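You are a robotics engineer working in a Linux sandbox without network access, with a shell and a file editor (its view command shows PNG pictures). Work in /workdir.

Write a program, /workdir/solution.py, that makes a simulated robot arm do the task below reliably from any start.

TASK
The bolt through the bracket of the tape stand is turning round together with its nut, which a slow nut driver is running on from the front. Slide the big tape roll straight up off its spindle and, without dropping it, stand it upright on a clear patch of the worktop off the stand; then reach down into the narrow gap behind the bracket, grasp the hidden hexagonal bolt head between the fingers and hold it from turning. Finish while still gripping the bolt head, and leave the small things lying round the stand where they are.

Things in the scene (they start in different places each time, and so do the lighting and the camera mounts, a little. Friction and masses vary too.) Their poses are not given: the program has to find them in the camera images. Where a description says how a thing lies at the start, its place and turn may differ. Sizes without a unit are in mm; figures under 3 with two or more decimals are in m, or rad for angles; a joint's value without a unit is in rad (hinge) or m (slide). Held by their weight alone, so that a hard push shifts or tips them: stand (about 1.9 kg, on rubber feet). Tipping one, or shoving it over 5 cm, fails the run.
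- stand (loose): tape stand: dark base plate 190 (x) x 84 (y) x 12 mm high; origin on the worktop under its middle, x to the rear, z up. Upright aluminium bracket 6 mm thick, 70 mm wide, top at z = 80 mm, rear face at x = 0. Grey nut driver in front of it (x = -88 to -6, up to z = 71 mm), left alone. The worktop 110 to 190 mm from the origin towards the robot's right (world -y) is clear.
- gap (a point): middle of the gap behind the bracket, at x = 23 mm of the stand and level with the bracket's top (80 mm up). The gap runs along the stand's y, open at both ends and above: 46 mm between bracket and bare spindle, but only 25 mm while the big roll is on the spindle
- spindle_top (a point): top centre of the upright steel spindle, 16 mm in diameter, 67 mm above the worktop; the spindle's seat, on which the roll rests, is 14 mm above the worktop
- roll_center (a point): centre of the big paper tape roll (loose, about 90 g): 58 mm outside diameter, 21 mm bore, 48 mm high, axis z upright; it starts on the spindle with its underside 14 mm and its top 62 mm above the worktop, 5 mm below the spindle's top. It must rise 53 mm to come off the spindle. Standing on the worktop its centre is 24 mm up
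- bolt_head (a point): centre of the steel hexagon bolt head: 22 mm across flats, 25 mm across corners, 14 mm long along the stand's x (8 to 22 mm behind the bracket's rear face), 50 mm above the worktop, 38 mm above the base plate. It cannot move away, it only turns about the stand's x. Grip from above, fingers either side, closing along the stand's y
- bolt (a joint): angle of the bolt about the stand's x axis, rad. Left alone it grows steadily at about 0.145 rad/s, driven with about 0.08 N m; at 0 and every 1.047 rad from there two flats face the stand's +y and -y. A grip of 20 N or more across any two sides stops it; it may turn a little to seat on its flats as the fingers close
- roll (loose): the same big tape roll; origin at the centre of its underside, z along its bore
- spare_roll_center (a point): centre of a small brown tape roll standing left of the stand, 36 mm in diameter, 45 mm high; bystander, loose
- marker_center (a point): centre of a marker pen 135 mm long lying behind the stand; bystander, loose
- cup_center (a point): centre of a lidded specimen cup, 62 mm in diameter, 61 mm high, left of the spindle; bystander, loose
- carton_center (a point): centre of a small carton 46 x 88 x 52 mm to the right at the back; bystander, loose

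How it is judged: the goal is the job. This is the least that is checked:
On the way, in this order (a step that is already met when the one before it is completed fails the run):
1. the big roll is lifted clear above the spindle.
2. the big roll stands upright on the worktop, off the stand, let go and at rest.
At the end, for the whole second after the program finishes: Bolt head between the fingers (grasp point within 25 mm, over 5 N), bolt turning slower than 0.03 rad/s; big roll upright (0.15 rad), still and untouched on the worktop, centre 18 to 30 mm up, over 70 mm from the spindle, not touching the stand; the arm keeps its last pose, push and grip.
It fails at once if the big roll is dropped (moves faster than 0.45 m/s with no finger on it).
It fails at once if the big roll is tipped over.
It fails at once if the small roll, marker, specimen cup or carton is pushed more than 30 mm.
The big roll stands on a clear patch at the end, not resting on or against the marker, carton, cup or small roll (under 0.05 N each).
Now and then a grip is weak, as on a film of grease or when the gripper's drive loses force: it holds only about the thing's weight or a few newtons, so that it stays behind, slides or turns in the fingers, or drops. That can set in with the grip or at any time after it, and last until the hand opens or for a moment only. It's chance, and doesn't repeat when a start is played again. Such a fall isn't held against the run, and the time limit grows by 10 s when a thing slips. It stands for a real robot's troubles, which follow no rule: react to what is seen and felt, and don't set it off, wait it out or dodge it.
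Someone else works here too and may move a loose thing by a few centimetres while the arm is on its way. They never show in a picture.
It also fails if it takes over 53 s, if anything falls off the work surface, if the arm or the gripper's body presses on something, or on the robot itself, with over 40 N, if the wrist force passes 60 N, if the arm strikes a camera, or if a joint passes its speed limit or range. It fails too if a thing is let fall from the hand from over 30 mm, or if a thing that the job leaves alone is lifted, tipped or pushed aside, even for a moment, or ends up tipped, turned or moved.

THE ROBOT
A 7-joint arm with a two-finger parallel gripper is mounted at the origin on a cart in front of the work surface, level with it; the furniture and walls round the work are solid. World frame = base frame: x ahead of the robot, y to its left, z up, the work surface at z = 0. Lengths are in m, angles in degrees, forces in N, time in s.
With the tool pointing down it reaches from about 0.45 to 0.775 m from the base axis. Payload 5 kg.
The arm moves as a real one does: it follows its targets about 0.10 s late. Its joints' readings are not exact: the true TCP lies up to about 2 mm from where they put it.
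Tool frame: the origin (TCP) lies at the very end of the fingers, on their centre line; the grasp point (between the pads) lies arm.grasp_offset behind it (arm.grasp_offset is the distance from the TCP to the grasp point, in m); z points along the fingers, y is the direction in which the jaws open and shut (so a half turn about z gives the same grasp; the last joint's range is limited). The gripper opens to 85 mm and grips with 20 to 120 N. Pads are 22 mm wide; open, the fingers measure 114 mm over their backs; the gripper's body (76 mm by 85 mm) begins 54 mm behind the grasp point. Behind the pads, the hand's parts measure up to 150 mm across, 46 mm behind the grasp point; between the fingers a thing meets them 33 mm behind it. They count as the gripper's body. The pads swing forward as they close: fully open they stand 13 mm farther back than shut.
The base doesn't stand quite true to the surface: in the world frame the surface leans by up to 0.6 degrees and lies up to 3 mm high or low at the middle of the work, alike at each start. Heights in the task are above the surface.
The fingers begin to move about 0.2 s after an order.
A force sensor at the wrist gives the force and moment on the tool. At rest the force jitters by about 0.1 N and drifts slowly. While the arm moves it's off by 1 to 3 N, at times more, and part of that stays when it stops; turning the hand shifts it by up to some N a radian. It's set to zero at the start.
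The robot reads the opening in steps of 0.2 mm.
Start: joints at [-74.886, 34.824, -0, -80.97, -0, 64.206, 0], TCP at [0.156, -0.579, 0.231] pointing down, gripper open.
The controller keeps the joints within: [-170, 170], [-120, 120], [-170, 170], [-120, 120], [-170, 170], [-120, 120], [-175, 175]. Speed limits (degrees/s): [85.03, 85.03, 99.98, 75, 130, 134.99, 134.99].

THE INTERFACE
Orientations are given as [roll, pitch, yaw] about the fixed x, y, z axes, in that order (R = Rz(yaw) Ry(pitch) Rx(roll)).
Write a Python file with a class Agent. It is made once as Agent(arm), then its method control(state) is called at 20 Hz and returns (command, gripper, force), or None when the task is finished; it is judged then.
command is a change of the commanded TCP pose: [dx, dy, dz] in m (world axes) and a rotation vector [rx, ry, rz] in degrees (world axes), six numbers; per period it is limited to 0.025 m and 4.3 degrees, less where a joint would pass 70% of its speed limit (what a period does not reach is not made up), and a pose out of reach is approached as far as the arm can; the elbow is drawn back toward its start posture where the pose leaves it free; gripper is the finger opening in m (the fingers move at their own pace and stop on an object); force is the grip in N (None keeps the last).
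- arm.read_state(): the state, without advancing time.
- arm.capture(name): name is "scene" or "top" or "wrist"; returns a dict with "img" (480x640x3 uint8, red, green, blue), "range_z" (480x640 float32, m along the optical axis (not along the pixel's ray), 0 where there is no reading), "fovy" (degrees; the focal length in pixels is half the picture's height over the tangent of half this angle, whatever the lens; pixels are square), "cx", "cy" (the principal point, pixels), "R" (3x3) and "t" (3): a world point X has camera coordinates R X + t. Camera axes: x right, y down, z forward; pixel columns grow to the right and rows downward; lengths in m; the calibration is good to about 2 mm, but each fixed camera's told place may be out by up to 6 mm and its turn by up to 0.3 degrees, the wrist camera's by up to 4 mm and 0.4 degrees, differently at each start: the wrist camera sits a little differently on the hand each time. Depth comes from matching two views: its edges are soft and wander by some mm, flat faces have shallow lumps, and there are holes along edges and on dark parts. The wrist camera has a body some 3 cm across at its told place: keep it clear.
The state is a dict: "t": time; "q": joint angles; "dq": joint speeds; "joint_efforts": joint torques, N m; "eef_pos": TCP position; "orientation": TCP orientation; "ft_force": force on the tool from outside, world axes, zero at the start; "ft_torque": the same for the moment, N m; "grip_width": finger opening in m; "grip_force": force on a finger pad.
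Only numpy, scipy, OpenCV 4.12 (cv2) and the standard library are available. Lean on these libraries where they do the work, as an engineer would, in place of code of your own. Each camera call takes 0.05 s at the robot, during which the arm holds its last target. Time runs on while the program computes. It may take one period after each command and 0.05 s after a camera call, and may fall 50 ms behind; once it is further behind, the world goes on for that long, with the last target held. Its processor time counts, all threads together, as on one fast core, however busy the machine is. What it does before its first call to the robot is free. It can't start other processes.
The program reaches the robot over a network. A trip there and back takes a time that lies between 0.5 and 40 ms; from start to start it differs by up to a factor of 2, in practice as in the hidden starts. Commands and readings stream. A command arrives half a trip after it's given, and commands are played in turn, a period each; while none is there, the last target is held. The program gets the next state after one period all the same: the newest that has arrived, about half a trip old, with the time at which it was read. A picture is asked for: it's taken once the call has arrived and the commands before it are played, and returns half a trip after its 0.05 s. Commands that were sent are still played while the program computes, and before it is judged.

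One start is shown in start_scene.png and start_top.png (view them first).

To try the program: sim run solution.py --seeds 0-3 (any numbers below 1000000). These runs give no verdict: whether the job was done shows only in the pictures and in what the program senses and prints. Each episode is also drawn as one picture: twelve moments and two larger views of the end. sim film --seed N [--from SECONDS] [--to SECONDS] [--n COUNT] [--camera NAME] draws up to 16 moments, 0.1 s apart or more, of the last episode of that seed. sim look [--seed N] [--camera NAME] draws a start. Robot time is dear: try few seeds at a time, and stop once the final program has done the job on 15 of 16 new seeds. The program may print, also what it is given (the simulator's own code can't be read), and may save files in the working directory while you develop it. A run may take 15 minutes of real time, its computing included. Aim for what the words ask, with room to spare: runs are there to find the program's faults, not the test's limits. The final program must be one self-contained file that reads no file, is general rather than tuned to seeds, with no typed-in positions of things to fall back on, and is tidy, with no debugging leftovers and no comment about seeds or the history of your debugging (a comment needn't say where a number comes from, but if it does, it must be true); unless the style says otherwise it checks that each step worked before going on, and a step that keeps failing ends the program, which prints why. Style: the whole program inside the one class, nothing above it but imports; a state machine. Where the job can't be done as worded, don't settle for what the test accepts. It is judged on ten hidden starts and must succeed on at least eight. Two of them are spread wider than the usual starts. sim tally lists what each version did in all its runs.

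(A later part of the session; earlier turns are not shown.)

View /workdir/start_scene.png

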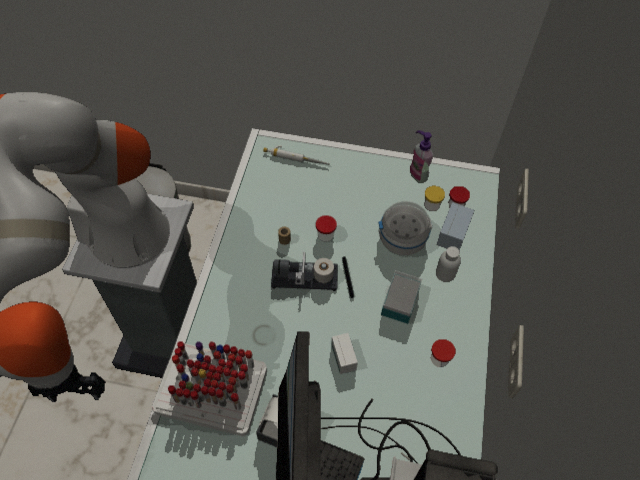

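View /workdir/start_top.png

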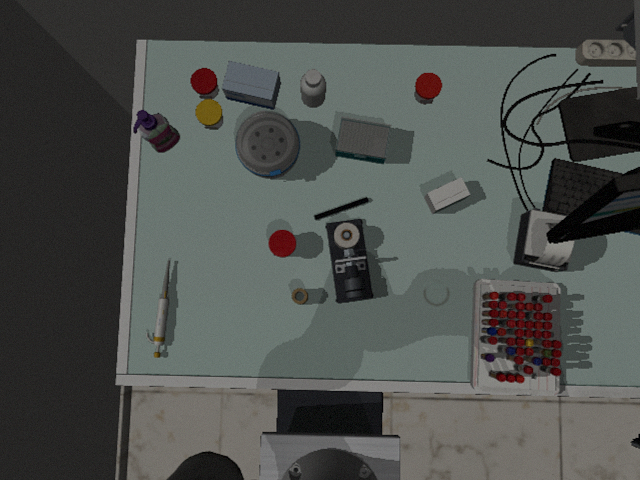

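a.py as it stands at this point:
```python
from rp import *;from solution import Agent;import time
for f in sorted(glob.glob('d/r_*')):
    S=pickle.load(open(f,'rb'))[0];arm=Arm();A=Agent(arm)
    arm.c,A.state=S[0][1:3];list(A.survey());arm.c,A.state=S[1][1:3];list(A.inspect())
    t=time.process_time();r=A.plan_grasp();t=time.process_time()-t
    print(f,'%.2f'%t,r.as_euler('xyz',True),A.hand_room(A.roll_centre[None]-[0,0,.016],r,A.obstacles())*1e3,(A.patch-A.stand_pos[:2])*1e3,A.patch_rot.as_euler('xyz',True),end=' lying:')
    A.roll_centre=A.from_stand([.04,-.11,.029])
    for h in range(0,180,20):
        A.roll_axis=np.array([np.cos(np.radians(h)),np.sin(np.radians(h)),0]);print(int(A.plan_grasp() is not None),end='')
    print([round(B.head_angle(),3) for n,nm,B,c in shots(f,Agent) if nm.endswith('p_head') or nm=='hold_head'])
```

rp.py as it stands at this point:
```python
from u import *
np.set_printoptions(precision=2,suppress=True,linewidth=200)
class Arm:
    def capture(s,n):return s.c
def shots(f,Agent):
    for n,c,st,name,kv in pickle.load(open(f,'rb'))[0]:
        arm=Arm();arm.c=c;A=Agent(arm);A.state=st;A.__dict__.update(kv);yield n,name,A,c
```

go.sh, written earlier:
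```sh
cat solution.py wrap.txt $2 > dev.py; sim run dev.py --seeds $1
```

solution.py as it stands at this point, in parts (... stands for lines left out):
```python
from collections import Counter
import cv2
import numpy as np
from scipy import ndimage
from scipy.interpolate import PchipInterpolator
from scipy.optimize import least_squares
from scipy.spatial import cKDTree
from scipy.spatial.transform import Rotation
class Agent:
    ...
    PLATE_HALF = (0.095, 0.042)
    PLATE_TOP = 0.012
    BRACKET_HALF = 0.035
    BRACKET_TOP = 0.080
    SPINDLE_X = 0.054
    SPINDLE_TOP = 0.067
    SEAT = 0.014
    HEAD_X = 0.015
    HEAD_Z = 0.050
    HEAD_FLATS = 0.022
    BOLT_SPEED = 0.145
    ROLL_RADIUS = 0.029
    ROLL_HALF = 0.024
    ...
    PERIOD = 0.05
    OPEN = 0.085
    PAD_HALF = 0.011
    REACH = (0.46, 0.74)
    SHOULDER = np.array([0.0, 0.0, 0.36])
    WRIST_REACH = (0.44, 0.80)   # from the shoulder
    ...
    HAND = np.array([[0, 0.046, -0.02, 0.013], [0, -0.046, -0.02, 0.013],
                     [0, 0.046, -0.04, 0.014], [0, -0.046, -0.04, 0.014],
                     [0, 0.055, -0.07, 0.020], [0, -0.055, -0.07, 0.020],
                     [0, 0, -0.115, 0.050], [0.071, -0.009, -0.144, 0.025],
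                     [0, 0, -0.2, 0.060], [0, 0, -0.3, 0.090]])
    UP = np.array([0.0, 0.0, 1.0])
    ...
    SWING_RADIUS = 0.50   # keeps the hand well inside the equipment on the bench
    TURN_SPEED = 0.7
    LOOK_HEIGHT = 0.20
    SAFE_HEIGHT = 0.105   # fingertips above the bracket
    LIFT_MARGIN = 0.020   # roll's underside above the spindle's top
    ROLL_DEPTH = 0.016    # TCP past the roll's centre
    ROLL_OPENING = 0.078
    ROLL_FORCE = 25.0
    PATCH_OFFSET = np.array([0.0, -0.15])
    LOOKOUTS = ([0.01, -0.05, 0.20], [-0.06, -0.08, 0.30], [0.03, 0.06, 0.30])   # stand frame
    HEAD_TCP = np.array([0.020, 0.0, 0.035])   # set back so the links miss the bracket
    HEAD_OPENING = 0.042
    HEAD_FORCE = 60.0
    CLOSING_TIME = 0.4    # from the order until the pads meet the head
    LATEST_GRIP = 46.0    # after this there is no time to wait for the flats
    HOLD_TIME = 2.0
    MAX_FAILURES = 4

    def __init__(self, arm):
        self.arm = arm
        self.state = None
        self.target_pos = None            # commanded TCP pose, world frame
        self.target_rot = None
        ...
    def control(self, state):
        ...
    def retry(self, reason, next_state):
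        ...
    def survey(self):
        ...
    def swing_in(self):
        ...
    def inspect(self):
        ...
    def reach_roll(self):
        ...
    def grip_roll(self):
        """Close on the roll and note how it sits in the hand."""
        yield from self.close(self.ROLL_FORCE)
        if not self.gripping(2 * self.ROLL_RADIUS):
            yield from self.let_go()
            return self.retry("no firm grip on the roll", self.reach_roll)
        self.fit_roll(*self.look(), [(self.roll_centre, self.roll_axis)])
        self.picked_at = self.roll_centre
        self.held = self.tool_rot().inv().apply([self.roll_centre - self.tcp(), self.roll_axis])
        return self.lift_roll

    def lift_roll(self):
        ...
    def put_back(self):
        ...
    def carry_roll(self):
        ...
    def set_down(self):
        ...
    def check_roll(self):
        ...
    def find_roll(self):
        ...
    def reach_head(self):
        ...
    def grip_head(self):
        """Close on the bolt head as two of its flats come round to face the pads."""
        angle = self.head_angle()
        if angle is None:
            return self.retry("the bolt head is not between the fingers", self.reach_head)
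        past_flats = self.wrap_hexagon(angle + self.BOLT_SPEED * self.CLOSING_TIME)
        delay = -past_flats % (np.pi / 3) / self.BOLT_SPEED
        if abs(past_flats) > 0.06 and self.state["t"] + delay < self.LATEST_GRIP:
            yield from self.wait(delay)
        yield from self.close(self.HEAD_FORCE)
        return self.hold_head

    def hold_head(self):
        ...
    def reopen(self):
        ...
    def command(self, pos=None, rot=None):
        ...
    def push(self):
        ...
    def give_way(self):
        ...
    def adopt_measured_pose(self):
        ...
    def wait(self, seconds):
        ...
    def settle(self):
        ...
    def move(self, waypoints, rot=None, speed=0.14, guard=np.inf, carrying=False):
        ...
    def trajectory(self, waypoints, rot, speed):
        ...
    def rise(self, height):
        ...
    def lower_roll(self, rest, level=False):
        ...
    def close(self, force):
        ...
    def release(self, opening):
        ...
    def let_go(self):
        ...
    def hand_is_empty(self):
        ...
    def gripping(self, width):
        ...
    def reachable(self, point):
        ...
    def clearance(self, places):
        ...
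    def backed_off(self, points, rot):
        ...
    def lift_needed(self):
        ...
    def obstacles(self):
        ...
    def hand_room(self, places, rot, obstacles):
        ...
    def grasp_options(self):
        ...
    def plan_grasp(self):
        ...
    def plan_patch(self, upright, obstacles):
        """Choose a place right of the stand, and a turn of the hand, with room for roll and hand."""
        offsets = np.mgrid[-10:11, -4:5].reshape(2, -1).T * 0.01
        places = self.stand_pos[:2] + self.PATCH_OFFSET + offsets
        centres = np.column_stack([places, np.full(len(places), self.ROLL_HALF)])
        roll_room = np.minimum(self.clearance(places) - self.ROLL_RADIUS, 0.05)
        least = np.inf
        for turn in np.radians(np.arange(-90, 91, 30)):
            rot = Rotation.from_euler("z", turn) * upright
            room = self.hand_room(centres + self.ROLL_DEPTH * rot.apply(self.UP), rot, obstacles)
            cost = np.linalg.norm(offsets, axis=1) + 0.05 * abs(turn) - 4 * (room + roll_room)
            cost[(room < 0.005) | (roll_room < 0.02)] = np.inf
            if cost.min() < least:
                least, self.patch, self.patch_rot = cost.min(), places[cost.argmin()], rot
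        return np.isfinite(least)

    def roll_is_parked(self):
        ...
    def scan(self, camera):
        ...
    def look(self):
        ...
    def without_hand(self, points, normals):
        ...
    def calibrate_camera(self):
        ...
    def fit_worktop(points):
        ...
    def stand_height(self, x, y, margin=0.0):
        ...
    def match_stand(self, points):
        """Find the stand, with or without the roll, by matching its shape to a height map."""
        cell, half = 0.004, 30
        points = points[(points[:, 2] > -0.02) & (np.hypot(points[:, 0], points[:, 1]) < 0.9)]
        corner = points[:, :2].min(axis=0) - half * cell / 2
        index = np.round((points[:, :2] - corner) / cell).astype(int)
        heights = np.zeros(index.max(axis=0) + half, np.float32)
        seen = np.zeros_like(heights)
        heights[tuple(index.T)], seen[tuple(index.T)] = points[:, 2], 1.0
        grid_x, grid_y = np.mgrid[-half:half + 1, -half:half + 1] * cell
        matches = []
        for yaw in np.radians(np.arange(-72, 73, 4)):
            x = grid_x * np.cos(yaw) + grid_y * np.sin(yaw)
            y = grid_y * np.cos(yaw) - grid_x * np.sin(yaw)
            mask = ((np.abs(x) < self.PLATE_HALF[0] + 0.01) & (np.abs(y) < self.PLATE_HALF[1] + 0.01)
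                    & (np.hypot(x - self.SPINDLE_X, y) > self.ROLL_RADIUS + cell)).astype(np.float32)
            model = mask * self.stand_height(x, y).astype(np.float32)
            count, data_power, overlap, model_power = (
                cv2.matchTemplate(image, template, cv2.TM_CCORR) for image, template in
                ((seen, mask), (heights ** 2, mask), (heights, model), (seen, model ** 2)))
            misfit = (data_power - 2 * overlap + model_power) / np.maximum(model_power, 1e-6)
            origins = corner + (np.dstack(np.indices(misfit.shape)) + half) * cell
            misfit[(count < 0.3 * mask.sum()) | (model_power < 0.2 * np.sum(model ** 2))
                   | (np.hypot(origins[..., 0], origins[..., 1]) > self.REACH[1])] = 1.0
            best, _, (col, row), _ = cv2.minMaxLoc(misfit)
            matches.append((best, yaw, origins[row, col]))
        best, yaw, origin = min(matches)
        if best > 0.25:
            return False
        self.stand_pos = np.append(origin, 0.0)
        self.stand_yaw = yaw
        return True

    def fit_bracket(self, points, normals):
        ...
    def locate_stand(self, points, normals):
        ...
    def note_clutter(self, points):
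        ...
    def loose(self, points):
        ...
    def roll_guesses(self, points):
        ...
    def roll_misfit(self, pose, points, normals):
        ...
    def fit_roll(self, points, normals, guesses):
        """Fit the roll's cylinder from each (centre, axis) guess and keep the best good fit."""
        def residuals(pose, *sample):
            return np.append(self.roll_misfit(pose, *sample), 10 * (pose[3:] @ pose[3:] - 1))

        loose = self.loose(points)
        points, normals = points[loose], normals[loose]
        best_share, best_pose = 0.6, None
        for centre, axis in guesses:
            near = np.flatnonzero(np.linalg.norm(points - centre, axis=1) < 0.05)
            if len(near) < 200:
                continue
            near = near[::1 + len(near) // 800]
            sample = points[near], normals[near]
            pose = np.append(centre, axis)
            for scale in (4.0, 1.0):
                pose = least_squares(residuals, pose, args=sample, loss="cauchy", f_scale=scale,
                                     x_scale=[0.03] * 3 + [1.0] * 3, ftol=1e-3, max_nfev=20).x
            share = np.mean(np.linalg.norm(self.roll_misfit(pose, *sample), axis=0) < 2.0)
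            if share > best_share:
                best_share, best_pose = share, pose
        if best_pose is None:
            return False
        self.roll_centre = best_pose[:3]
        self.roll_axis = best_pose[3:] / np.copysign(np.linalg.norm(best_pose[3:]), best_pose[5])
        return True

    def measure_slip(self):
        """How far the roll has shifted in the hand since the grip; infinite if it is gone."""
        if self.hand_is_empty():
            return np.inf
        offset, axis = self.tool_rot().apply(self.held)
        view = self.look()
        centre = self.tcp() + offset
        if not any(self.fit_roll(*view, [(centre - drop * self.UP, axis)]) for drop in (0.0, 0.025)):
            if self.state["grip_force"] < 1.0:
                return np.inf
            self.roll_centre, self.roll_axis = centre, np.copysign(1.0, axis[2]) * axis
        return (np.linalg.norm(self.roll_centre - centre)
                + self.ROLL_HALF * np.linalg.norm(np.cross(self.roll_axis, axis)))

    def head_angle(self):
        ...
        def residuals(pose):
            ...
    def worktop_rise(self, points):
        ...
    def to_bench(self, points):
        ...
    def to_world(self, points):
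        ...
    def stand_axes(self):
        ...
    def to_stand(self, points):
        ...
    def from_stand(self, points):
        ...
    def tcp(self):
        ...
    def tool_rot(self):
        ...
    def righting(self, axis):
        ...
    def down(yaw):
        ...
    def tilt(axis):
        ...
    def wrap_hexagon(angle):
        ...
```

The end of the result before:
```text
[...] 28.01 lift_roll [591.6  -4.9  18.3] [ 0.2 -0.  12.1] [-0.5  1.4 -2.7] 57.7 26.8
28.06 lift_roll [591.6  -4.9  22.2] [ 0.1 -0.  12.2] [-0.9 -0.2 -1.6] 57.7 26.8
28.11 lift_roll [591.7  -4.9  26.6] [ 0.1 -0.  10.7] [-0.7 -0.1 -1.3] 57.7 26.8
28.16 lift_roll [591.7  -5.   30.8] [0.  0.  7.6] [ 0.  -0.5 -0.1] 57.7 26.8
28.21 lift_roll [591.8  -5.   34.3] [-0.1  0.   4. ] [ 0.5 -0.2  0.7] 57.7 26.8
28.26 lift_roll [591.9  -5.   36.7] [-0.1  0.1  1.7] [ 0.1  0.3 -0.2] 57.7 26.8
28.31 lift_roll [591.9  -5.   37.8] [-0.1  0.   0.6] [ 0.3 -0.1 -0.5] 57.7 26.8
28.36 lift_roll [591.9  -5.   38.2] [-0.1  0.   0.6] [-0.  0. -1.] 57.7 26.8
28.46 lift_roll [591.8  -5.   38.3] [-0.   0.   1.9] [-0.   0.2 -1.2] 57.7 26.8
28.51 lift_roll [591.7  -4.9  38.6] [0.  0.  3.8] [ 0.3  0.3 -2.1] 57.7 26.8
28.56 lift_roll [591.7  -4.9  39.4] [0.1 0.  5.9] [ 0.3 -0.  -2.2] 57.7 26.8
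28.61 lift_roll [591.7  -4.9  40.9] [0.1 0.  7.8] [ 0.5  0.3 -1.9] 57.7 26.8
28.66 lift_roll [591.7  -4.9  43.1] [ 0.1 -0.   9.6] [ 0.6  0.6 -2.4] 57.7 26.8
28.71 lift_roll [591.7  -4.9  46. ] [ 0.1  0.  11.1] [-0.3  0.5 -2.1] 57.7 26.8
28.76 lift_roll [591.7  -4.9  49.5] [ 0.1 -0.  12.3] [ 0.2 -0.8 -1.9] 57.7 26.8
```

```bash
cd /workdir; python3 - <<'E'
s=open('solution.py').read()
def rep(a,b):
    global s
    assert s.count(a)==1,a
    s=s.replace(a,b)
rep('''        if not self.gripping(2 * self.ROLL_RADIUS):
            yield from self.let_go()
            return self.retry("no firm grip on the roll", self.reach_roll)
''','''        if self.hand_is_empty():
            return self.retry("the fingers missed the roll", self.find_roll)
        if not self.gripping(2 * self.ROLL_RADIUS):
            yield from self.release(self.ROLL_OPENING)
            return self.retry("no firm grip on the roll", self.grip_roll)
''')
rep("abs(past_flats) > 0.06","abs(past_flats) > 0.12")
rep("if best > 0.25:","if best > 0.35:")
rep("MAX_FAILURES = 4","MAX_FAILURES = 5")
open('solution.py','w').write(s)
E
cat >> wrap.txt <<'E'
    def gripping(s,w):
        r=super().gripping(w)
        if not r:print('     WEAK w %.1f g %.1f'%(s.state['grip_width']*1e3,s.state['grip_force']))
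        return r
E
cat > mv.txt <<'E'

_B2=Agent
class Agent(_B2):
    k=0;j=0
    def inspect(s):
        r=yield from super().inspect();d=np.array([.025,-.03,0]);s.stand_pos=s.stand_pos+d;s.roll_centre=s.roll_centre+d;s.stand_yaw+=.12;return r
    def reach_head(s):
        if not s.k:s.k=1;s.stand_pos=s.stand_pos+[.015,.035,0]
        return (yield from super().reach_head())
    def control(s,st):
        r=super().control(st)
        if s.last=='hold_head' or s.j: s.j+=1
        if r and 12<=s.j<18: return r[0],.026,r[2]
        return r
E
sh go.sh 11 mv.txt; sed -n 1,290p solution.py
```

```text
seed 11: ran (37.56 s, 0.48 s of it while the program computed)
  peaks (forces smoothed over 0.04 s; joint_speed as a share of its limit): {'wrist_N': 8.4, 'joint_speed': 0.44}
  printed:
    0.0 survey [ 156.4 -579.2  231.3] F [0. 0. 0.] w 85.5 g 0
    0.1 swing_in [ 156.4 -579.2  233.6] F [-0.2  0.1 -0.1] w 85.5 g 0
         bracket True [554.6 -31. ] -21.1 [-1.6 -1.7]
    3.5 reach_roll [578.2 -38.8 201.7] F [ 0.1 -0.2  0.4] w 84.9 g 0
         bracket False [579.6 -61. ] -14.3 [0. 0.]
         bracket True [552.5 -34.2] -21.3 [-6. -4.]
         roll True [605.1 -61.8  37.9] rel [-24.8  18.8 -67.6] tilt 0.1
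    5.2 s: the roll has moved; trying again
         bracket True [554.1 -30.1] -21.0 [1.5 4.1]
         roll True [604.4 -49.2  37.8] rel [ -0.8  12.6 -67. ] tilt 0.1
    6.4 s: the roll has moved; trying again
         bracket True [554.3 -30.3] -21.3 [ 0.2 -0.2]
         roll True [604.6 -48.6  37.8] rel [  0.2   0.6 -67.1] tilt 0.0
    9.1 grip_roll [604.6 -48.6  21.8] F [-0.  -0.5  0.2] w 78.1 g 0
         roll True [604.  -48.8  37.8] rel [-0.5 -0.1 15.8] tilt 0.1
    9.9 lift_roll [604.6 -48.7  22. ] F [-0.8 -0.5  2.7] w 57.0 g 26
         roll True [604.2 -48.8  62.7] rel [-0.5 -0.1 15.9] tilt 0.2
         roll True [604.2 -48.9 111. ] rel [-0.5 -0.1 15.9] tilt 0.2
    11.4 carry_roll [604.6 -48.7  95.1] F [ 0.2 -0.1 -0.8] w 57.0 g 27
         roll True [ 554.2 -180.    80.7] rel [-0.4 -0.  15.9] tilt 0.3
    12.7 set_down [ 554.6 -180.    64.9] F [ 0.3 -0.2 -1.3] w 57.0 g 27
         roll True [ 554.  -180.2   39.1] rel [-0.5 -0.2 15.9] tilt 0.3
         roll True [ 554.  -179.9   26. ] rel [-0.4 -0.  15.9] tilt 0.2
         roll True [ 554.  -180.1   23.6] rel [-0.5 -0.1 15.9] tilt 0.3
    15.3 check_roll [ 554.5 -180.     7.7] F [0.1 0.5 1. ] w 57.0 g 27
         roll True [ 553.9 -181.8   23.4] rel [ -0.7  -1.8 -81.6] tilt 0.2
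    16.6 reach_head [ 554.6 -180.1  105. ] F [-0.2  0.2 -0.1] w 78.1 g 0
         bracket False [569.3   4.7] -21.3 [0. 0.]
         bracket True [554.7 -29.7] -21.6 [-0.9 -2.4]
    18.1 s: the stand has moved; trying again
         bracket True [554.3 -30.2] -21.0 [-0.4 -0.6]
         hex t=21.07 0.412
    21.1 grip_head [573.  -37.4  35.1] F [-0.3  0.1  0.5] w 42.0 g 0
         hex t=25.93 0.038
    25.9 hold_head [573.1 -37.3  35.4] F [0.2 1.2 2.7] w 20.5 g 58
         WEAK w 25.3 g 0.0
    26.8 s: the bolt head is not held still; trying again
    26.8 reopen [573.  -37.3  35.3] F [-0.1  0.1  0.4] w 25.3 g 0
         hex t=27.18 0.1
    27.2 grip_head [573.  -37.4  35.3] F [ 0.2 -0.1  0.4] w 42.0 g 0
         hex t=34.08 0.005
    34.1 hold_head [573.1 -37.2  35.5] F [-0.2  1.2  2.9] w 20.5 g 58
         hex t=36.12 -0.015
    36.1 s: the roll stands aside and the bolt head is held
    36.1 END [573.1 -37.2  35.5] F [0.  1.3 2.5] w 20.5 g 58
    d/r_554_-30.pkl [-3.4  2.   0. ]
seed 11 drawn, picture: /workdir/pics/film_25_11.png
1 run
from collections import Counter

import cv2
import numpy as np
from scipy import ndimage
from scipy.interpolate import PchipInterpolator
from scipy.optimize import least_squares
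from scipy.spatial import cKDTree
from scipy.spatial.transform import Rotation


class Agent:
    """Takes the tape roll off its spindle, stands it aside and holds the bolt head.

    A state machine: each state is a generator that yields one command per period
    and returns the next state. Lengths are in m and angles in rad. Points are in
    bench coordinates (world x, world y, height above the worktop) unless noted.
    """

    # The stand, in its own frame, and the roll.
    PLATE_HALF = (0.095, 0.042)
    PLATE_TOP = 0.012
    BRACKET_HALF = 0.035
    BRACKET_TOP = 0.080
    SPINDLE_X = 0.054
    SPINDLE_TOP = 0.067
    SEAT = 0.014
    HEAD_X = 0.015
    HEAD_Z = 0.050
    HEAD_FLATS = 0.022
    BOLT_SPEED = 0.145
    ROLL_RADIUS = 0.029
    ROLL_HALF = 0.024

    # The robot.
    PERIOD = 0.05
    OPEN = 0.085
    PAD_HALF = 0.011
    REACH = (0.46, 0.74)
    SHOULDER = np.array([0.0, 0.0, 0.36])
    WRIST_REACH = (0.44, 0.80)   # from the shoulder
    # Spheres (x, y, z, radius) round fingers, links, body, camera and wrist, tool frame.
    HAND = np.array([[0, 0.046, -0.02, 0.013], [0, -0.046, -0.02, 0.013],
                     [0, 0.046, -0.04, 0.014], [0, -0.046, -0.04, 0.014],
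                     [0, 0.055, -0.07, 0.020], [0, -0.055, -0.07, 0.020],
                     [0, 0, -0.115, 0.050], [0.071, -0.009, -0.144, 0.025],
                     [0, 0, -0.2, 0.060], [0, 0, -0.3, 0.090]])
    UP = np.array([0.0, 0.0, 1.0])

    # The plan.
    SWING_RADIUS = 0.50   # keeps the hand well inside the equipment on the bench
    TURN_SPEED = 0.7
    LOOK_HEIGHT = 0.20
    SAFE_HEIGHT = 0.105   # fingertips above the bracket
    LIFT_MARGIN = 0.020   # roll's underside above the spindle's top
    ROLL_DEPTH = 0.016    # TCP past the roll's centre
    ROLL_OPENING = 0.078
    ROLL_FORCE = 25.0
    PATCH_OFFSET = np.array([0.0, -0.15])
    LOOKOUTS = ([0.01, -0.05, 0.20], [-0.06, -0.08, 0.30], [0.03, 0.06, 0.30])   # stand frame
    HEAD_TCP = np.array([0.020, 0.0, 0.035])   # set back so the links miss the bracket
    HEAD_OPENING = 0.042
    HEAD_FORCE = 60.0
    CLOSING_TIME = 0.4    # from the order until the pads meet the head
    LATEST_GRIP = 46.0    # after this there is no time to wait for the flats
    HOLD_TIME = 2.0
    MAX_FAILURES = 5

    def __init__(self, arm):
        self.arm = arm
        self.state = None
        self.target_pos = None            # commanded TCP pose, world frame
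        self.target_rot = None
        self.opening = self.OPEN
        self.force = self.ROLL_FORCE
        self.free_force = np.zeros(3)     # wrist reading with nothing touched
        self.plane = np.zeros(3)          # worktop: z = plane . (x, y, 1)
        self.camera_error = np.zeros(3)   # of the wrist camera, tool frame
        self.stand_pos = None
        self.stand_yaw = None
        self.clutter = np.empty((0, 3))   # points on everything but the stand and roll
        self.roll_centre = None
        self.roll_axis = self.UP
        self.picked_at = None             # roll's centre when it was gripped
        self.held = None                  # roll's centre and axis, tool frame
        self.patch = None                 # where the roll is to stand
        self.patch_rot = None             # the hand's orientation there
        self.failures = Counter()
        self.running = self.survey()

    def control(self, state):
        self.state = state
        while self.running is not None:
            try:
                return next(self.running)
            except StopIteration as finished:
                self.running = finished.value() if finished.value else None
        return None

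    def retry(self, reason, next_state):
        """The state to go on with after a failure, or None if it keeps recurring."""
        self.failures[reason] += 1
        give_up = self.failures[reason] >= self.MAX_FAILURES
        print(f"{self.state['t']:.1f} s: {reason}; {'giving up' if give_up else 'trying again'}")
        return None if give_up else next_state

    # ------------------------------------------------------------------ states

    def survey(self):
        """Find the stand roughly with the overhead camera."""
        self.adopt_measured_pose()
        yield from self.wait(self.PERIOD)
        points, _ = self.scan("top")
        points = points[(np.hypot(points[:, 0], points[:, 1]) < 0.95) & (points[:, 0] > 0.25)]
        self.plane = self.fit_worktop(points)
        points = self.to_bench(points)
        if not self.match_stand(points):
            return self.retry("the overhead camera shows no stand", self.survey)
        self.note_clutter(points[points[:, 2] > 0.02])
        return self.swing_in

    def swing_in(self):
        """Swing round the base to a place above the stand."""
        start, goal = self.tcp(), self.from_stand([0.03, 0.0, self.LOOK_HEIGHT])
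        bearings = np.linspace(np.arctan2(start[1], start[0]), np.arctan2(goal[1], goal[0]), 6)
        arc = [[self.SWING_RADIUS * np.cos(b), self.SWING_RADIUS * np.sin(b), start[2]]
               for b in bearings[1:-1]]
        yield from self.move(arc + [self.reachable(goal)], self.down(self.stand_yaw), speed=0.27)
        return self.inspect

    def inspect(self):
        """Calibrate the wrist camera, then measure worktop, stand and clutter with it."""
        if not self.calibrate_camera():
            yield from self.wait(0.2)
            return self.retry("the wrist camera does not show the pads", self.inspect)
        points, normals = self.scan("wrist")
        self.plane = self.fit_worktop(points)
        points, normals = self.without_hand(self.to_bench(points), normals)
        if not (self.match_stand(points) and self.fit_bracket(points, normals)):
            yield from self.move([self.tcp() + 0.03 * self.UP])
            return self.retry("the wrist camera shows no stand", self.inspect)
        self.note_clutter(points)
        self.roll_centre = self.from_stand([self.SPINDLE_X, 0.0, self.SEAT + self.ROLL_HALF])
        return self.reach_roll

    def reach_roll(self):
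        """Hover over the roll, look again, and lower the open fingers round it."""
        self.opening = self.ROLL_OPENING
        rot = self.plan_grasp()
        if rot is None:
            return self.retry("there is no room to grasp the roll and set it down", self.find_roll)
        hover = self.backed_off(self.roll_centre, rot)
        yield from self.move([hover], rot)
        points, normals = self.look()
        self.locate_stand(points, normals)
        expected = self.roll_centre
        if not self.fit_roll(points, normals, [(expected, self.roll_axis)]):
            return self.retry("the roll is not where it was", self.find_roll)
        if np.linalg.norm(self.roll_centre - expected) > 0.008:
            return self.retry("the roll has moved", self.reach_roll)
        self.note_clutter(points[np.linalg.norm(points - self.roll_centre, axis=1) > 0.045])
        approach = rot.apply(self.UP)
        grasp = self.roll_centre + self.ROLL_DEPTH * approach
        if self.hand_room(grasp[None], rot, self.obstacles())[0] < 0.0:
            return self.retry("something has come into the fingers' way", self.reach_roll)
        self.free_force = self.state["ft_force"]
        if (yield from self.move([grasp - 0.055 * approach, grasp], speed=0.06, guard=8.0)):
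            return self.retry("the fingers met something beside the roll", self.find_roll)
        return self.grip_roll

    def grip_roll(self):
        """Close on the roll and note how it sits in the hand."""
        yield from self.close(self.ROLL_FORCE)
        if self.hand_is_empty():
            return self.retry("the fingers missed the roll", self.find_roll)
        if not self.gripping(2 * self.ROLL_RADIUS):
            yield from self.release(self.ROLL_OPENING)
            return self.retry("no firm grip on the roll", self.grip_roll)
        self.fit_roll(*self.look(), [(self.roll_centre, self.roll_axis)])
        self.picked_at = self.roll_centre
        self.held = self.tool_rot().inv().apply([self.roll_centre - self.tcp(), self.roll_axis])
        return self.lift_roll

    def lift_roll(self):
        """Lift straight up, checking part way and at the top that the roll comes along."""
        start = self.tcp()
        for height in (0.025, max(self.lift_needed(), 0.03)):
            snagged = yield from self.move([start + height * self.UP], speed=0.07, guard=10.0)
            if self.measure_slip() > 0.004 or snagged or not self.gripping(2 * self.ROLL_RADIUS):
                return self.retry("the roll does not come up with the hand", self.put_back)
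        return self.carry_roll

    def put_back(self):
        """Lower a slipping or snagged roll to where it came from, for a fresh grip."""
        outcome = yield from self.lower_roll(self.picked_at)
        if outcome == "blocked":
            return self.retry("the roll does not go back down", self.carry_roll)
        yield from self.let_go()
        self.roll_centre = self.picked_at
        return self.reach_roll

    def carry_roll(self):
        """Carry the roll sideways off the stand, upright, to above the patch."""
        yield from self.rise(self.tcp()[2] + self.lift_needed())
        if (self.patch_rot * self.target_rot.inv()).magnitude() > 0.05:
            yield from self.move([self.tcp()], self.patch_rot, carrying=True)
        offset = self.target_rot.apply(self.held[0])
        x, y, z = self.to_stand(self.tcp() + offset)
        aside = self.from_stand([x, min(y, -0.09), z])
        above = np.append(self.patch, self.ROLL_HALF + 0.055)
        if (yield from self.move([aside - offset, above - offset], guard=10.0, carrying=True)):
            if np.isfinite(self.measure_slip()):
                return self.retry("the roll met something on its way", self.carry_roll)
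        return self.set_down

    def set_down(self):
        """Lower the roll until the worktop carries it."""
        outcome = yield from self.lower_roll(np.append(self.patch, self.ROLL_HALF), level=True)
        if outcome == "lost":
            return self.retry("the roll slipped out of the hand", self.find_roll)
        if outcome == "blocked":
            self.note_clutter(self.roll_centre[None] - self.ROLL_HALF * self.UP)
            self.plan_patch(self.target_rot, self.obstacles())
            return self.retry("something lies under the roll", self.carry_roll)
        return self.check_roll

    def check_roll(self):
        """Let go, back off and see that the roll stands where it should."""
        yield from self.let_go()
        guess = np.append(self.patch, self.ROLL_HALF), self.UP
        if self.fit_roll(*self.look(), [guess]) and self.roll_is_parked():
            return self.reach_head
        return self.retry("the roll does not stand on the patch", self.find_roll)

    def find_roll(self):
        """Search for the stand and the roll from higher up."""
        unseen = "the roll is not in sight"
        yield from self.let_go()
        lookout = self.from_stand(self.LOOKOUTS[self.failures[unseen] % len(self.LOOKOUTS)])
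        yield from self.move([self.reachable(lookout)], self.down(self.stand_yaw))
        points, normals = self.look()
        self.locate_stand(points, normals)
        if not self.fit_roll(points, normals, self.roll_guesses(points)):
            return self.retry(unseen, self.find_roll)
        return self.reach_head if self.roll_is_parked() else self.reach_roll

    def reach_head(self):
        """Measure the bracket again and lower the fingers into the gap behind it."""
        self.opening = self.HEAD_OPENING
        yield from self.rise(self.SAFE_HEIGHT)
        lookout = self.from_stand([0.005, 0.0, self.SAFE_HEIGHT + 0.015])
        yield from self.move([lookout], self.down(self.stand_yaw))
        expected = self.stand_pos
        if not self.locate_stand(*self.look()):
            return self.retry("the bracket is not in sight", self.find_roll)
        if np.linalg.norm(self.stand_pos - expected) > 0.008:
            return self.retry("the stand has moved", self.reach_head)
        grasp = self.from_stand(self.HEAD_TCP)
        yield from self.move([[*grasp[:2], self.BRACKET_TOP + 0.012]], self.down(self.stand_yaw))
        self.free_force = self.state["ft_force"]
        if (yield from self.move([grasp], speed=0.04, guard=8.0)):
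            return self.retry("the fingers met something in the gap", self.reach_head)
        return self.grip_head

    def grip_head(self):
        """Close on the bolt head as two of its flats come round to face the pads."""
        angle = self.head_angle()
        if angle is None:
            return self.retry("the bolt head is not between the fingers", self.reach_head)
        past_flats = self.wrap_hexagon(angle + self.BOLT_SPEED * self.CLOSING_TIME)
        delay = -past_flats % (np.pi / 3) / self.BOLT_SPEED
        if abs(past_flats) > 0.12 and self.state["t"] + delay < self.LATEST_GRIP:
            yield from self.wait(delay)
        yield from self.close(self.HEAD_FORCE)
        return self.hold_head

    def hold_head(self):
        """Finish once the grip stays firm and the head is seen and felt to stand still."""
        first, width = self.head_angle(), self.state["grip_width"]
        for _ in range(round(self.HOLD_TIME / self.PERIOD)):
            yield self.command()
            if not self.gripping(self.HEAD_FLATS) or abs(self.state["grip_width"] - width) > 0.0005:
                break
        else:
            last = self.head_angle()
            turned = 0.0 if None in (first, last) else abs(self.wrap_hexagon(last - first))
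            if turned < 0.5 * self.BOLT_SPEED * self.HOLD_TIME:
                print(f"{self.state['t']:.1f} s: the roll stands aside and the bolt head is held")
                return None
        return self.retry("the bolt head is not held still", self.reopen)
```

```bash
cd /workdir; python3 - <<'E'
s=open('solution.py').read()
def rep(a,b):
    global s
    assert s.count(a)==1,a
    s=s.replace(a,b)
i=s.index("        for centre, axis in guesses:");j=s.index("        if best_pose is None")
s=s[:i]+'''        for guess in guesses:
            pose = np.concatenate(guess)
            for scale in (4.0, 2.0, 1.0):
                near = np.flatnonzero(np.linalg.norm(points - pose[:3], axis=1) < 0.05)
                if len(near) < 200:
                    break
                near = near[::1 + len(near) // 800]
                sample = points[near], normals[near]
                pose = least_squares(residuals, pose, args=sample, loss="cauchy", f_scale=scale,
                                     x_scale=[0.03] * 3 + [1.0] * 3, ftol=1e-3, max_nfev=20).x
            else:
                share = np.mean(np.linalg.norm(self.roll_misfit(pose, *sample), axis=0) < 2.0)
                if share > best_share:
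                    best_share, best_pose = share, pose
'''+s[j:]
rep('''        self.opening = self.HEAD_OPENING
        yield from self.rise(self.SAFE_HEIGHT)
        lookout = self.from_stand([0.005, 0.0, self.SAFE_HEIGHT + 0.015])
''','''        yield from self.rise(self.SAFE_HEIGHT)
        self.opening = self.ROLL_OPENING   # wide, so that the fingers do not hide the bracket
        lookout = self.from_stand([self.HEAD_TCP[0], 0.0, self.SAFE_HEIGHT + 0.015])
''')
rep('''        grasp = self.from_stand(self.HEAD_TCP)
''','''        self.opening = self.HEAD_OPENING
        grasp = self.from_stand(self.HEAD_TCP)
''')
rep("WRIST_REACH = (0.44, 0.80)","WRIST_REACH = (0.425, 0.80)")
rep('''        least = np.inf
''','''        detour = np.linalg.norm(offsets, axis=1)
        too_close = np.maximum(self.REACH[0] - np.linalg.norm(places, axis=1), 0.0)
        least = np.inf
''')
rep("cost = np.linalg.norm(offsets, axis=1) + 0.05","cost = detour + 2 * too_close + 0.05")
rep("    PATCH_OFFSET = np.array([0.0, -0.15])\n","    PATCH_OFFSET = np.array([0.0, -0.15])   # from the stand, world axes\n")
open('solution.py','w').write(s)
E
rm d/r_*; sh go.sh 100-107 > l2.txt; grep -E "^seed [0-9]+:|peaks| s: |END|pkl|False|WEAK|rror" l2.txt
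```

```text
seed 100: ran (25.62 s, 0.51 s of it while the program computed)
  peaks (forces smoothed over 0.04 s; joint_speed as a share of its limit): {'wrist_N': 9.6, 'joint_speed': 0.44}
    24.2 s: the roll stands aside and the bolt head is held
    24.2 END [543.6 -16.6  35.6] F [1.  2.2 1.6] w 20.5 g 59
    d/r_524_-9.pkl [-2.5  0.6  0. ]
seed 101: ran (25.76 s, 0.39 s of it while the program computed)
  peaks (forces smoothed over 0.04 s; joint_speed as a share of its limit): {'wrist_N': 15.86, 'joint_speed': 0.43}
    24.4 s: the roll stands aside and the bolt head is held
    24.4 END [552.6  25.7  35.4] F [-0.9  1.4  1.9] w 20.5 g 59
    d/r_532_23.pkl [-1.7  1.2  0. ]
seed 102: ran (26.65 s, 0.48 s of it while the program computed)
  peaks (forces smoothed over 0.04 s; joint_speed as a share of its limit): {'wrist_N': 13.1, 'joint_speed': 0.45}
    25.2 s: the roll stands aside and the bolt head is held
    25.2 END [496.2  72.1  35.7] F [0.3 1.2 1.9] w 20.5 g 59
    d/r_476_75.pkl [1.4 0.4 0. ]
seed 103: ran (30.27 s, 0.55 s of it while the program computed)
  peaks (forces smoothed over 0.04 s; joint_speed as a share of its limit): {'wrist_N': 17.47, 'joint_speed': 0.43}
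    28.8 s: the roll stands aside and the bolt head is held
    28.8 END [466.6 -48.   35.3] F [-0.9  2.1  1.2] w 20.5 g 59
    d/r_447_-54.pkl [-1.7  2.8  0. ]
seed 104: ran (24.96 s, 0.39 s of it while the program computed)
  peaks (forces smoothed over 0.04 s; joint_speed as a share of its limit): {'wrist_N': 16.09, 'joint_speed': 0.45}
    23.5 s: the roll stands aside and the bolt head is held
    23.5 END [511.5  67.3  35.6] F [0.6 1.  1.9] w 20.4 g 59
    d/r_492_72.pkl [-2.  -0.2  0. ]
seed 105: ran (29.41 s, 0.29 s of it while the program computed)
  peaks (forces smoothed over 0.04 s; joint_speed as a share of its limit): {'wrist_N': 10.87, 'joint_speed': 0.46}
    28.1 s: the roll stands aside and the bolt head is held
    28.1 END [590.5 185.6  35.1] F [-0.9  1.2  1.4] w 20.5 g 59
    d/r_570_185.pkl [0.3 4.4 0. ]
seed 106: ran (23.56 s, 0.33 s of it while the program computed)
  peaks (forces smoothed over 0.04 s; joint_speed as a share of its limit): {'wrist_N': 15.55, 'joint_speed': 0.44}
    22.2 s: the roll stands aside and the bolt head is held
    22.2 END [528.5  64.7  34.8] F [-1.2 -0.6  2.6] w 20.5 g 58
    d/r_508_65.pkl [-0.2  1.7  0. ]
seed 107: ran (26.49 s, 0.37 s of it while the program computed)
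  peaks (forces smoothed over 0.04 s; joint_speed as a share of its limit): {'wrist_N': 15.69, 'joint_speed': 0.43}
    25.1 s: the roll stands aside and the bolt head is held
    25.1 END [498.7  78.   35.3] F [ 0.3 -0.5  1.8] w 20.5 g 59
    d/r_478_74.pkl [-0.2  2.1  0. ]
```

```bash
cd /workdir; sim run solution.py --seeds 108-115 | tee l3.txt | grep -v printed; grep -B1 reach_head l2.txt | grep roll; grep -A3 hold_head l2.txt | grep hex;  grep drawn l2.txt | head -1
cat > a.py <<'E'
import cv2,numpy as np,re
fs=re.findall(r'/workdir/pics/\S+png',open('l2.txt').read()+open('l3.txt').read())
r=[cv2.resize(cv2.imread(f)[675:],None,fx=.53,fy=.53,interpolation=cv2.INTER_AREA) for f in fs];r+=[r[0]*0]*2
cv2.imwrite('o1.png',np.vstack([np.hstack(r[i:i+3]) for i in range(0,18,3)]))
E
python3 a.py
```

View /workdir/o1.png

```text
seed 108: ran (28.96 s, 0.24 s of it while the program computed)
  peaks (forces smoothed over 0.04 s; joint_speed as a share of its limit): {'wrist_N': 11.24, 'joint_speed': 0.44}
    27.6 s: the roll stands aside and the bolt head is held
seed 109: ran (25.63 s, 0.31 s of it while the program computed)
  peaks (forces smoothed over 0.04 s; joint_speed as a share of its limit): {'wrist_N': 10.33, 'joint_speed': 0.46}
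    24.3 s: the roll stands aside and the bolt head is held
seed 110: ran (29.1 s, 0.33 s of it while the program computed)
  peaks (forces smoothed over 0.04 s; joint_speed as a share of its limit): {'wrist_N': 16.23, 'joint_speed': 0.42}
    27.8 s: the roll stands aside and the bolt head is held
seed 111: ran (25.22 s, 0.34 s of it while the program computed)
  peaks (forces smoothed over 0.04 s; joint_speed as a share of its limit): {'wrist_N': 10.05, 'joint_speed': 0.43}
    23.9 s: the roll stands aside and the bolt head is held
seed 112: ran (23.58 s, 0.17 s of it while the program computed)
  peaks (forces smoothed over 0.04 s; joint_speed as a share of its limit): {'wrist_N': 17.75, 'joint_speed': 0.46}
    22.2 s: the roll stands aside and the bolt head is held
seed 113: ran (30.31 s, 0.24 s of it while the program computed)
  peaks (forces smoothed over 0.04 s; joint_speed as a share of its limit): {'wrist_N': 11.36, 'joint_speed': 0.44}
    29.0 s: the roll stands aside and the bolt head is held
seed 114: ran (23.89 s, 0.12 s of it while the program computed)
  peaks (forces smoothed over 0.04 s; joint_speed as a share of its limit): {'wrist_N': 20.14, 'joint_speed': 0.44}
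    22.5 s: the roll stands aside and the bolt head is held
seed 115: ran (25.52 s, 0.3 s of it while the program computed)
  peaks (forces smoothed over 0.04 s; joint_speed as a share of its limit): {'wrist_N': 15.46, 'joint_speed': 0.42}
    24.2 s: the roll stands aside and the bolt head is held
seed 108 drawn, picture: /workdir/pics/film_41_108.png
seed 109 drawn, picture: /workdir/pics/film_41_109.png
seed 110 drawn, picture: /workdir/pics/film_41_110.png
seed 111 drawn, picture: /workdir/pics/film_41_111.png
seed 112 drawn, picture: /workdir/pics/film_41_112.png
seed 113 drawn, picture: /workdir/pics/film_41_113.png
seed 114 drawn, picture: /workdir/pics/film_41_114.png
seed 115 drawn, picture: /workdir/pics/film_41_115.png
8 run
         roll True [ 525.  -161.5   23.2] rel [ -0.8  -0.9 -81.3] tilt 0.3
         roll True [ 532.9 -127.6   23.4] rel [ -0.6  -1.2 -81.3] tilt 0.4
         roll True [476.8 -76.6  23.2] rel [ -0.5  -1.7 -81.3] tilt 0.0
         roll True [ 447.  -204.7   23.3] rel [ -0.9  -0.2 -81.4] tilt 0.2
         roll True [493.1 -78.   23.2] rel [ -0.6  -1.  -81.3] tilt 0.1
         roll True [571.5  34.4  23.5] rel [ -0.2  -0.9 -81.4] tilt 0.1
         roll True [509.1 -86.3  23.6] rel [ -0.2  -0.7 -81.5] tilt 0.3
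         roll True [480.5 -76.8  23.3] rel [ -0.4  -0.9 -81.3] tilt 0.2
         hex t=24.18 -0.018
         hex t=24.41 -0.002
         hex t=25.20 0.012
         hex t=28.82 0.005
         hex t=23.53 0.024
         hex t=28.06 0.019
         hex t=22.21 -0.033
         hex t=25.14 -0.002
seed 100 drawn, picture: /workdir/pics/film_33_100.png
```

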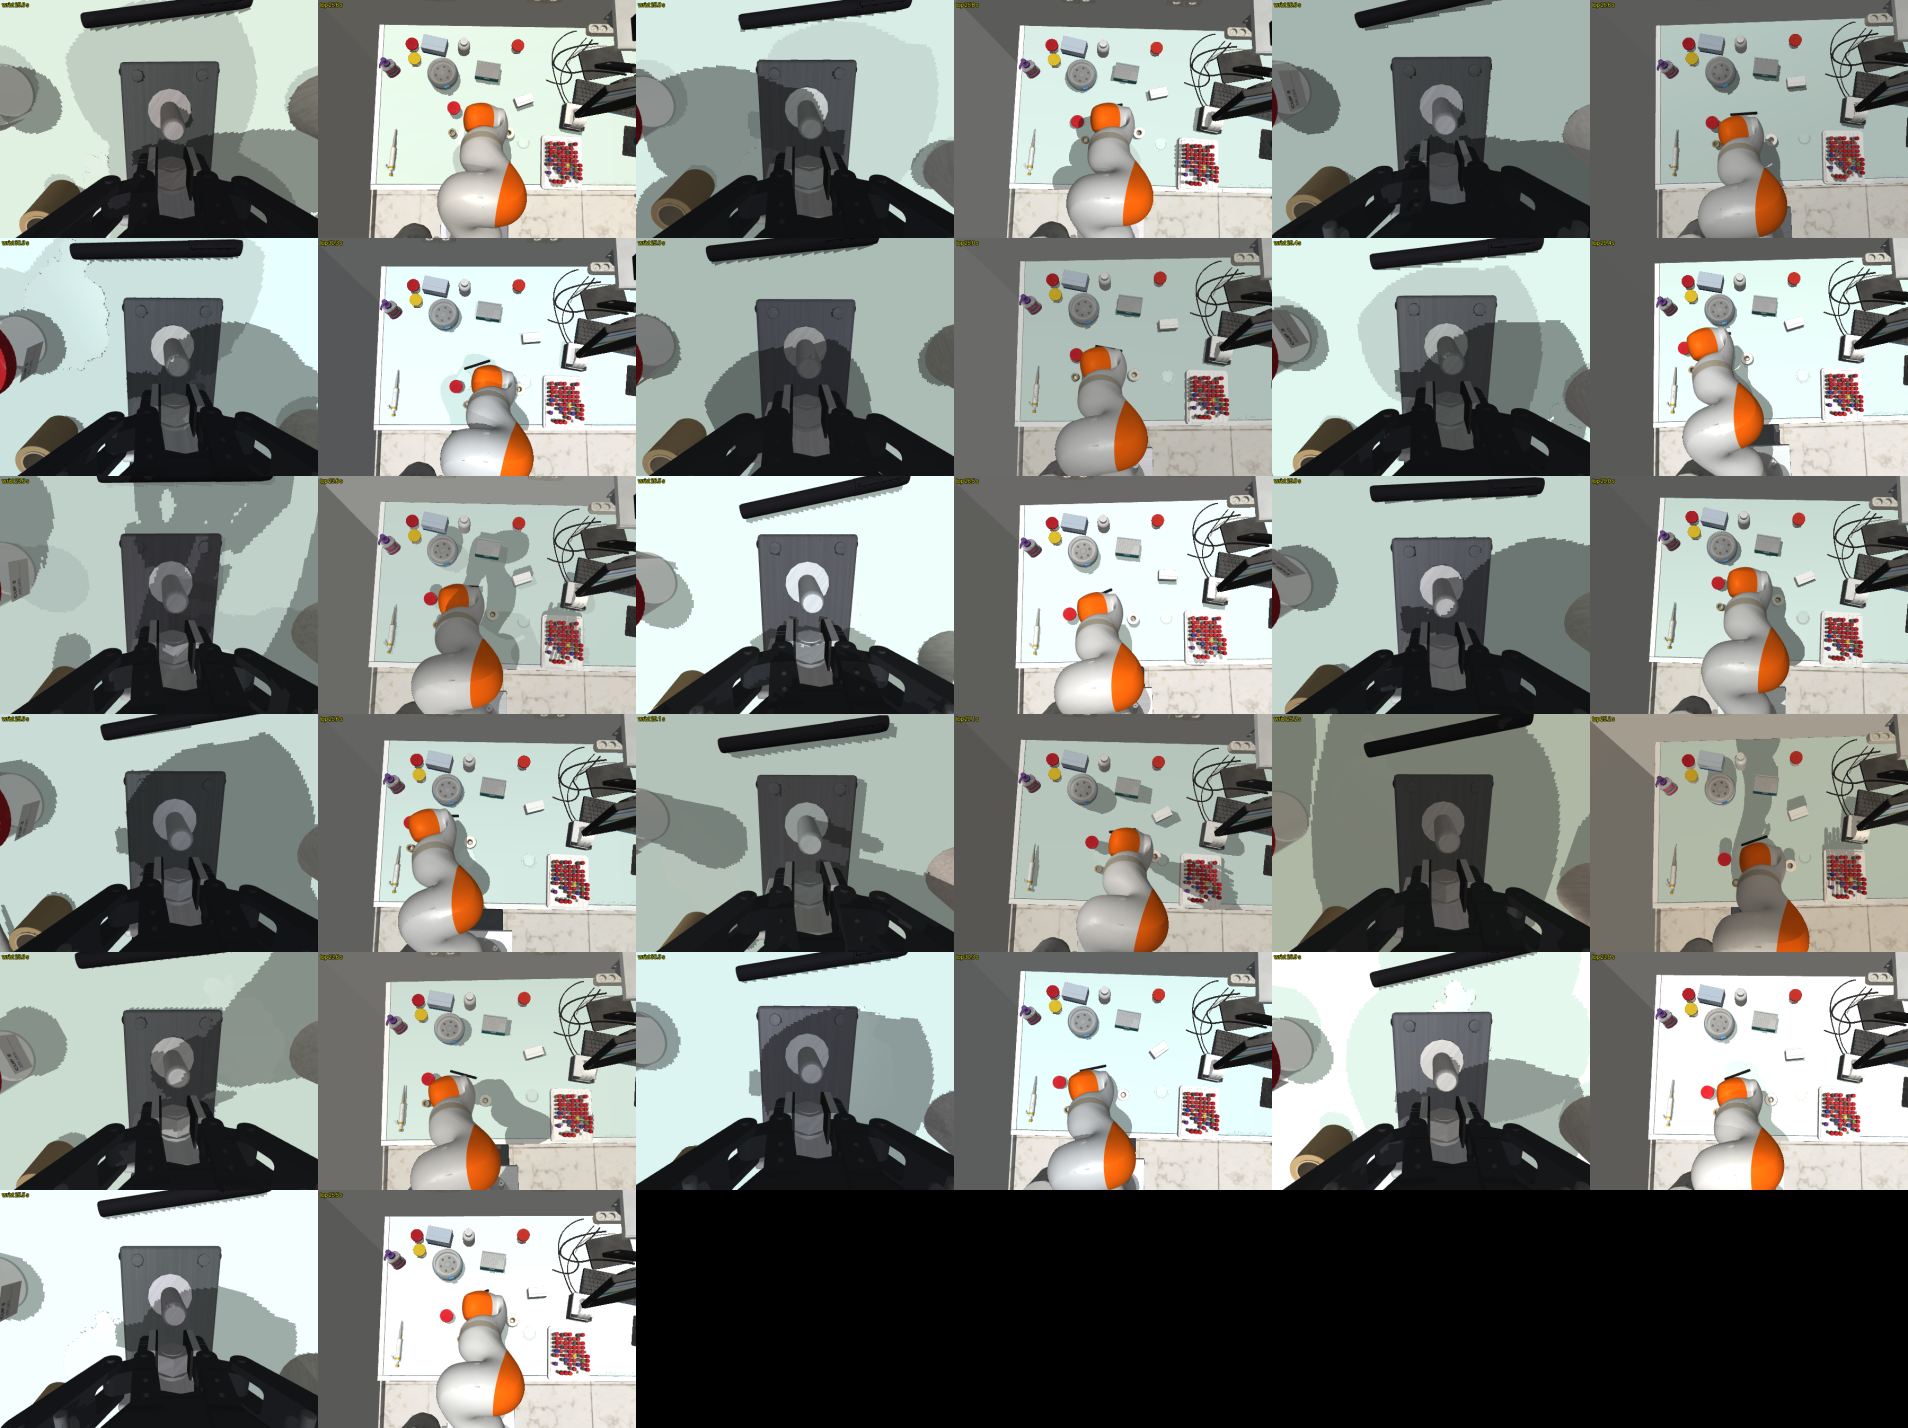

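```bash
cd /workdir; cat > a.py <<'E'
from rp import *;from solution import Agent
for f in sorted(glob.glob('d/r_*')):
    o=[]
    for n,nm,A,c in shots(f,Agent):
        if nm=='lift_roll':
            A.held=A.held-[[0,0,.02],[0,0,0]];o.append('slip %.1f'%(A.measure_slip()*1e3))
        if nm in('reach_roll','check_roll'):
            v=A.look();o.append((A.fit_roll(*v,A.roll_guesses(v[0])),round(float(A.roll_centre[2])*1e3),bool(A.roll_is_parked())))
    print(o)
E
python3 a.py; sim tally; mkdir -p dev; mv a.py off*.py probe.py rp.py u.py tr.py v1.py soldbg.py dev.py *.txt go.sh o?.png d dev/; grep -nEi "seed|pickle|open\(|debug" solution.py; ls
```

```text
[(True, 38, False), 'slip 20.0', 'slip 20.0', (True, 23, True)]
[(True, 37, False), 'slip 20.0', 'slip 20.0', (True, 23, True)]
[(True, 38, False), 'slip 20.1', 'slip 20.1', (True, 23, True)]
[(True, 38, False), 'slip 20.0', 'slip 20.0', (True, 23, True)]
[(True, 38, False), 'slip 20.1', 'slip 28.0', (True, 24, True)]
[(True, 38, False), 'slip 20.0', 'slip 20.0', (True, 23, True)]
[(True, 38, False), 'slip 20.1', 'slip 20.1', (True, 23, True)]
[(True, 38, False), 'slip 20.0', 'slip 20.0', (True, 23, True)]
versions 1-1: 2 runs
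version 2, probe.py: 2 runs, on seeds 4-5; peak wrist force 1 N, highest fall 0 mm, largest shift of a thing to be left alone 0 mm
version 3, dev.py: 3 runs, on seeds 0-2; peak wrist force 13 N, highest fall 0 mm, largest shift of a thing to be left alone 0 mm
version 4, dev.py: 3 runs, on seeds 0-2; peak wrist force 14 N, highest fall 0 mm, largest shift of a thing to be left alone 0 mm
version 5, dev.py: 8 runs, on seeds 3-10; peak wrist force 16 N, highest fall 0 mm, largest shift of a thing to be left alone 0 mm
version 6, dev.py: 2 runs, on seeds 3-4; peak wrist force 8 N, highest fall 70 mm, largest shift of a thing to be left alone 0 mm
version 7, dev.py: 1 runs, on seeds 5; peak wrist force 17 N, highest fall 45 mm, largest shift of a thing to be left alone 0 mm
version 8, dev.py: 1 runs, on seeds 8; peak wrist force 8 N, highest fall 6 mm, largest shift of a thing to be left alone 0 mm
version 9, dev.py: 1 runs, on seeds 9; peak wrist force 10 N, highest fall 5 mm, largest shift of a thing to be left alone 0 mm
version 10, dev.py: 1 runs, on seeds 8; peak wrist force 8 N, highest fall 6 mm, largest shift of a thing to be left alone 0 mm
version 11, dev.py: 1 runs, on seeds 11; peak wrist force 8 N, highest fall 0 mm, largest shift of a thing to be left alone 0 mm
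version 12, dev.py: 8 runs, on seeds 100-107; peak wrist force 18 N, highest fall 0 mm, largest shift of a thing to be left alone 0 mm
version 13, solution.py as it stands: 8 runs, on seeds 108-115; peak wrist force 20 N, highest fall 0 mm, largest shift of a thing to be left alone 0 mm
293:    def reopen(self):
dev
pics
solution.py
start_scene.png
start_top.png
```

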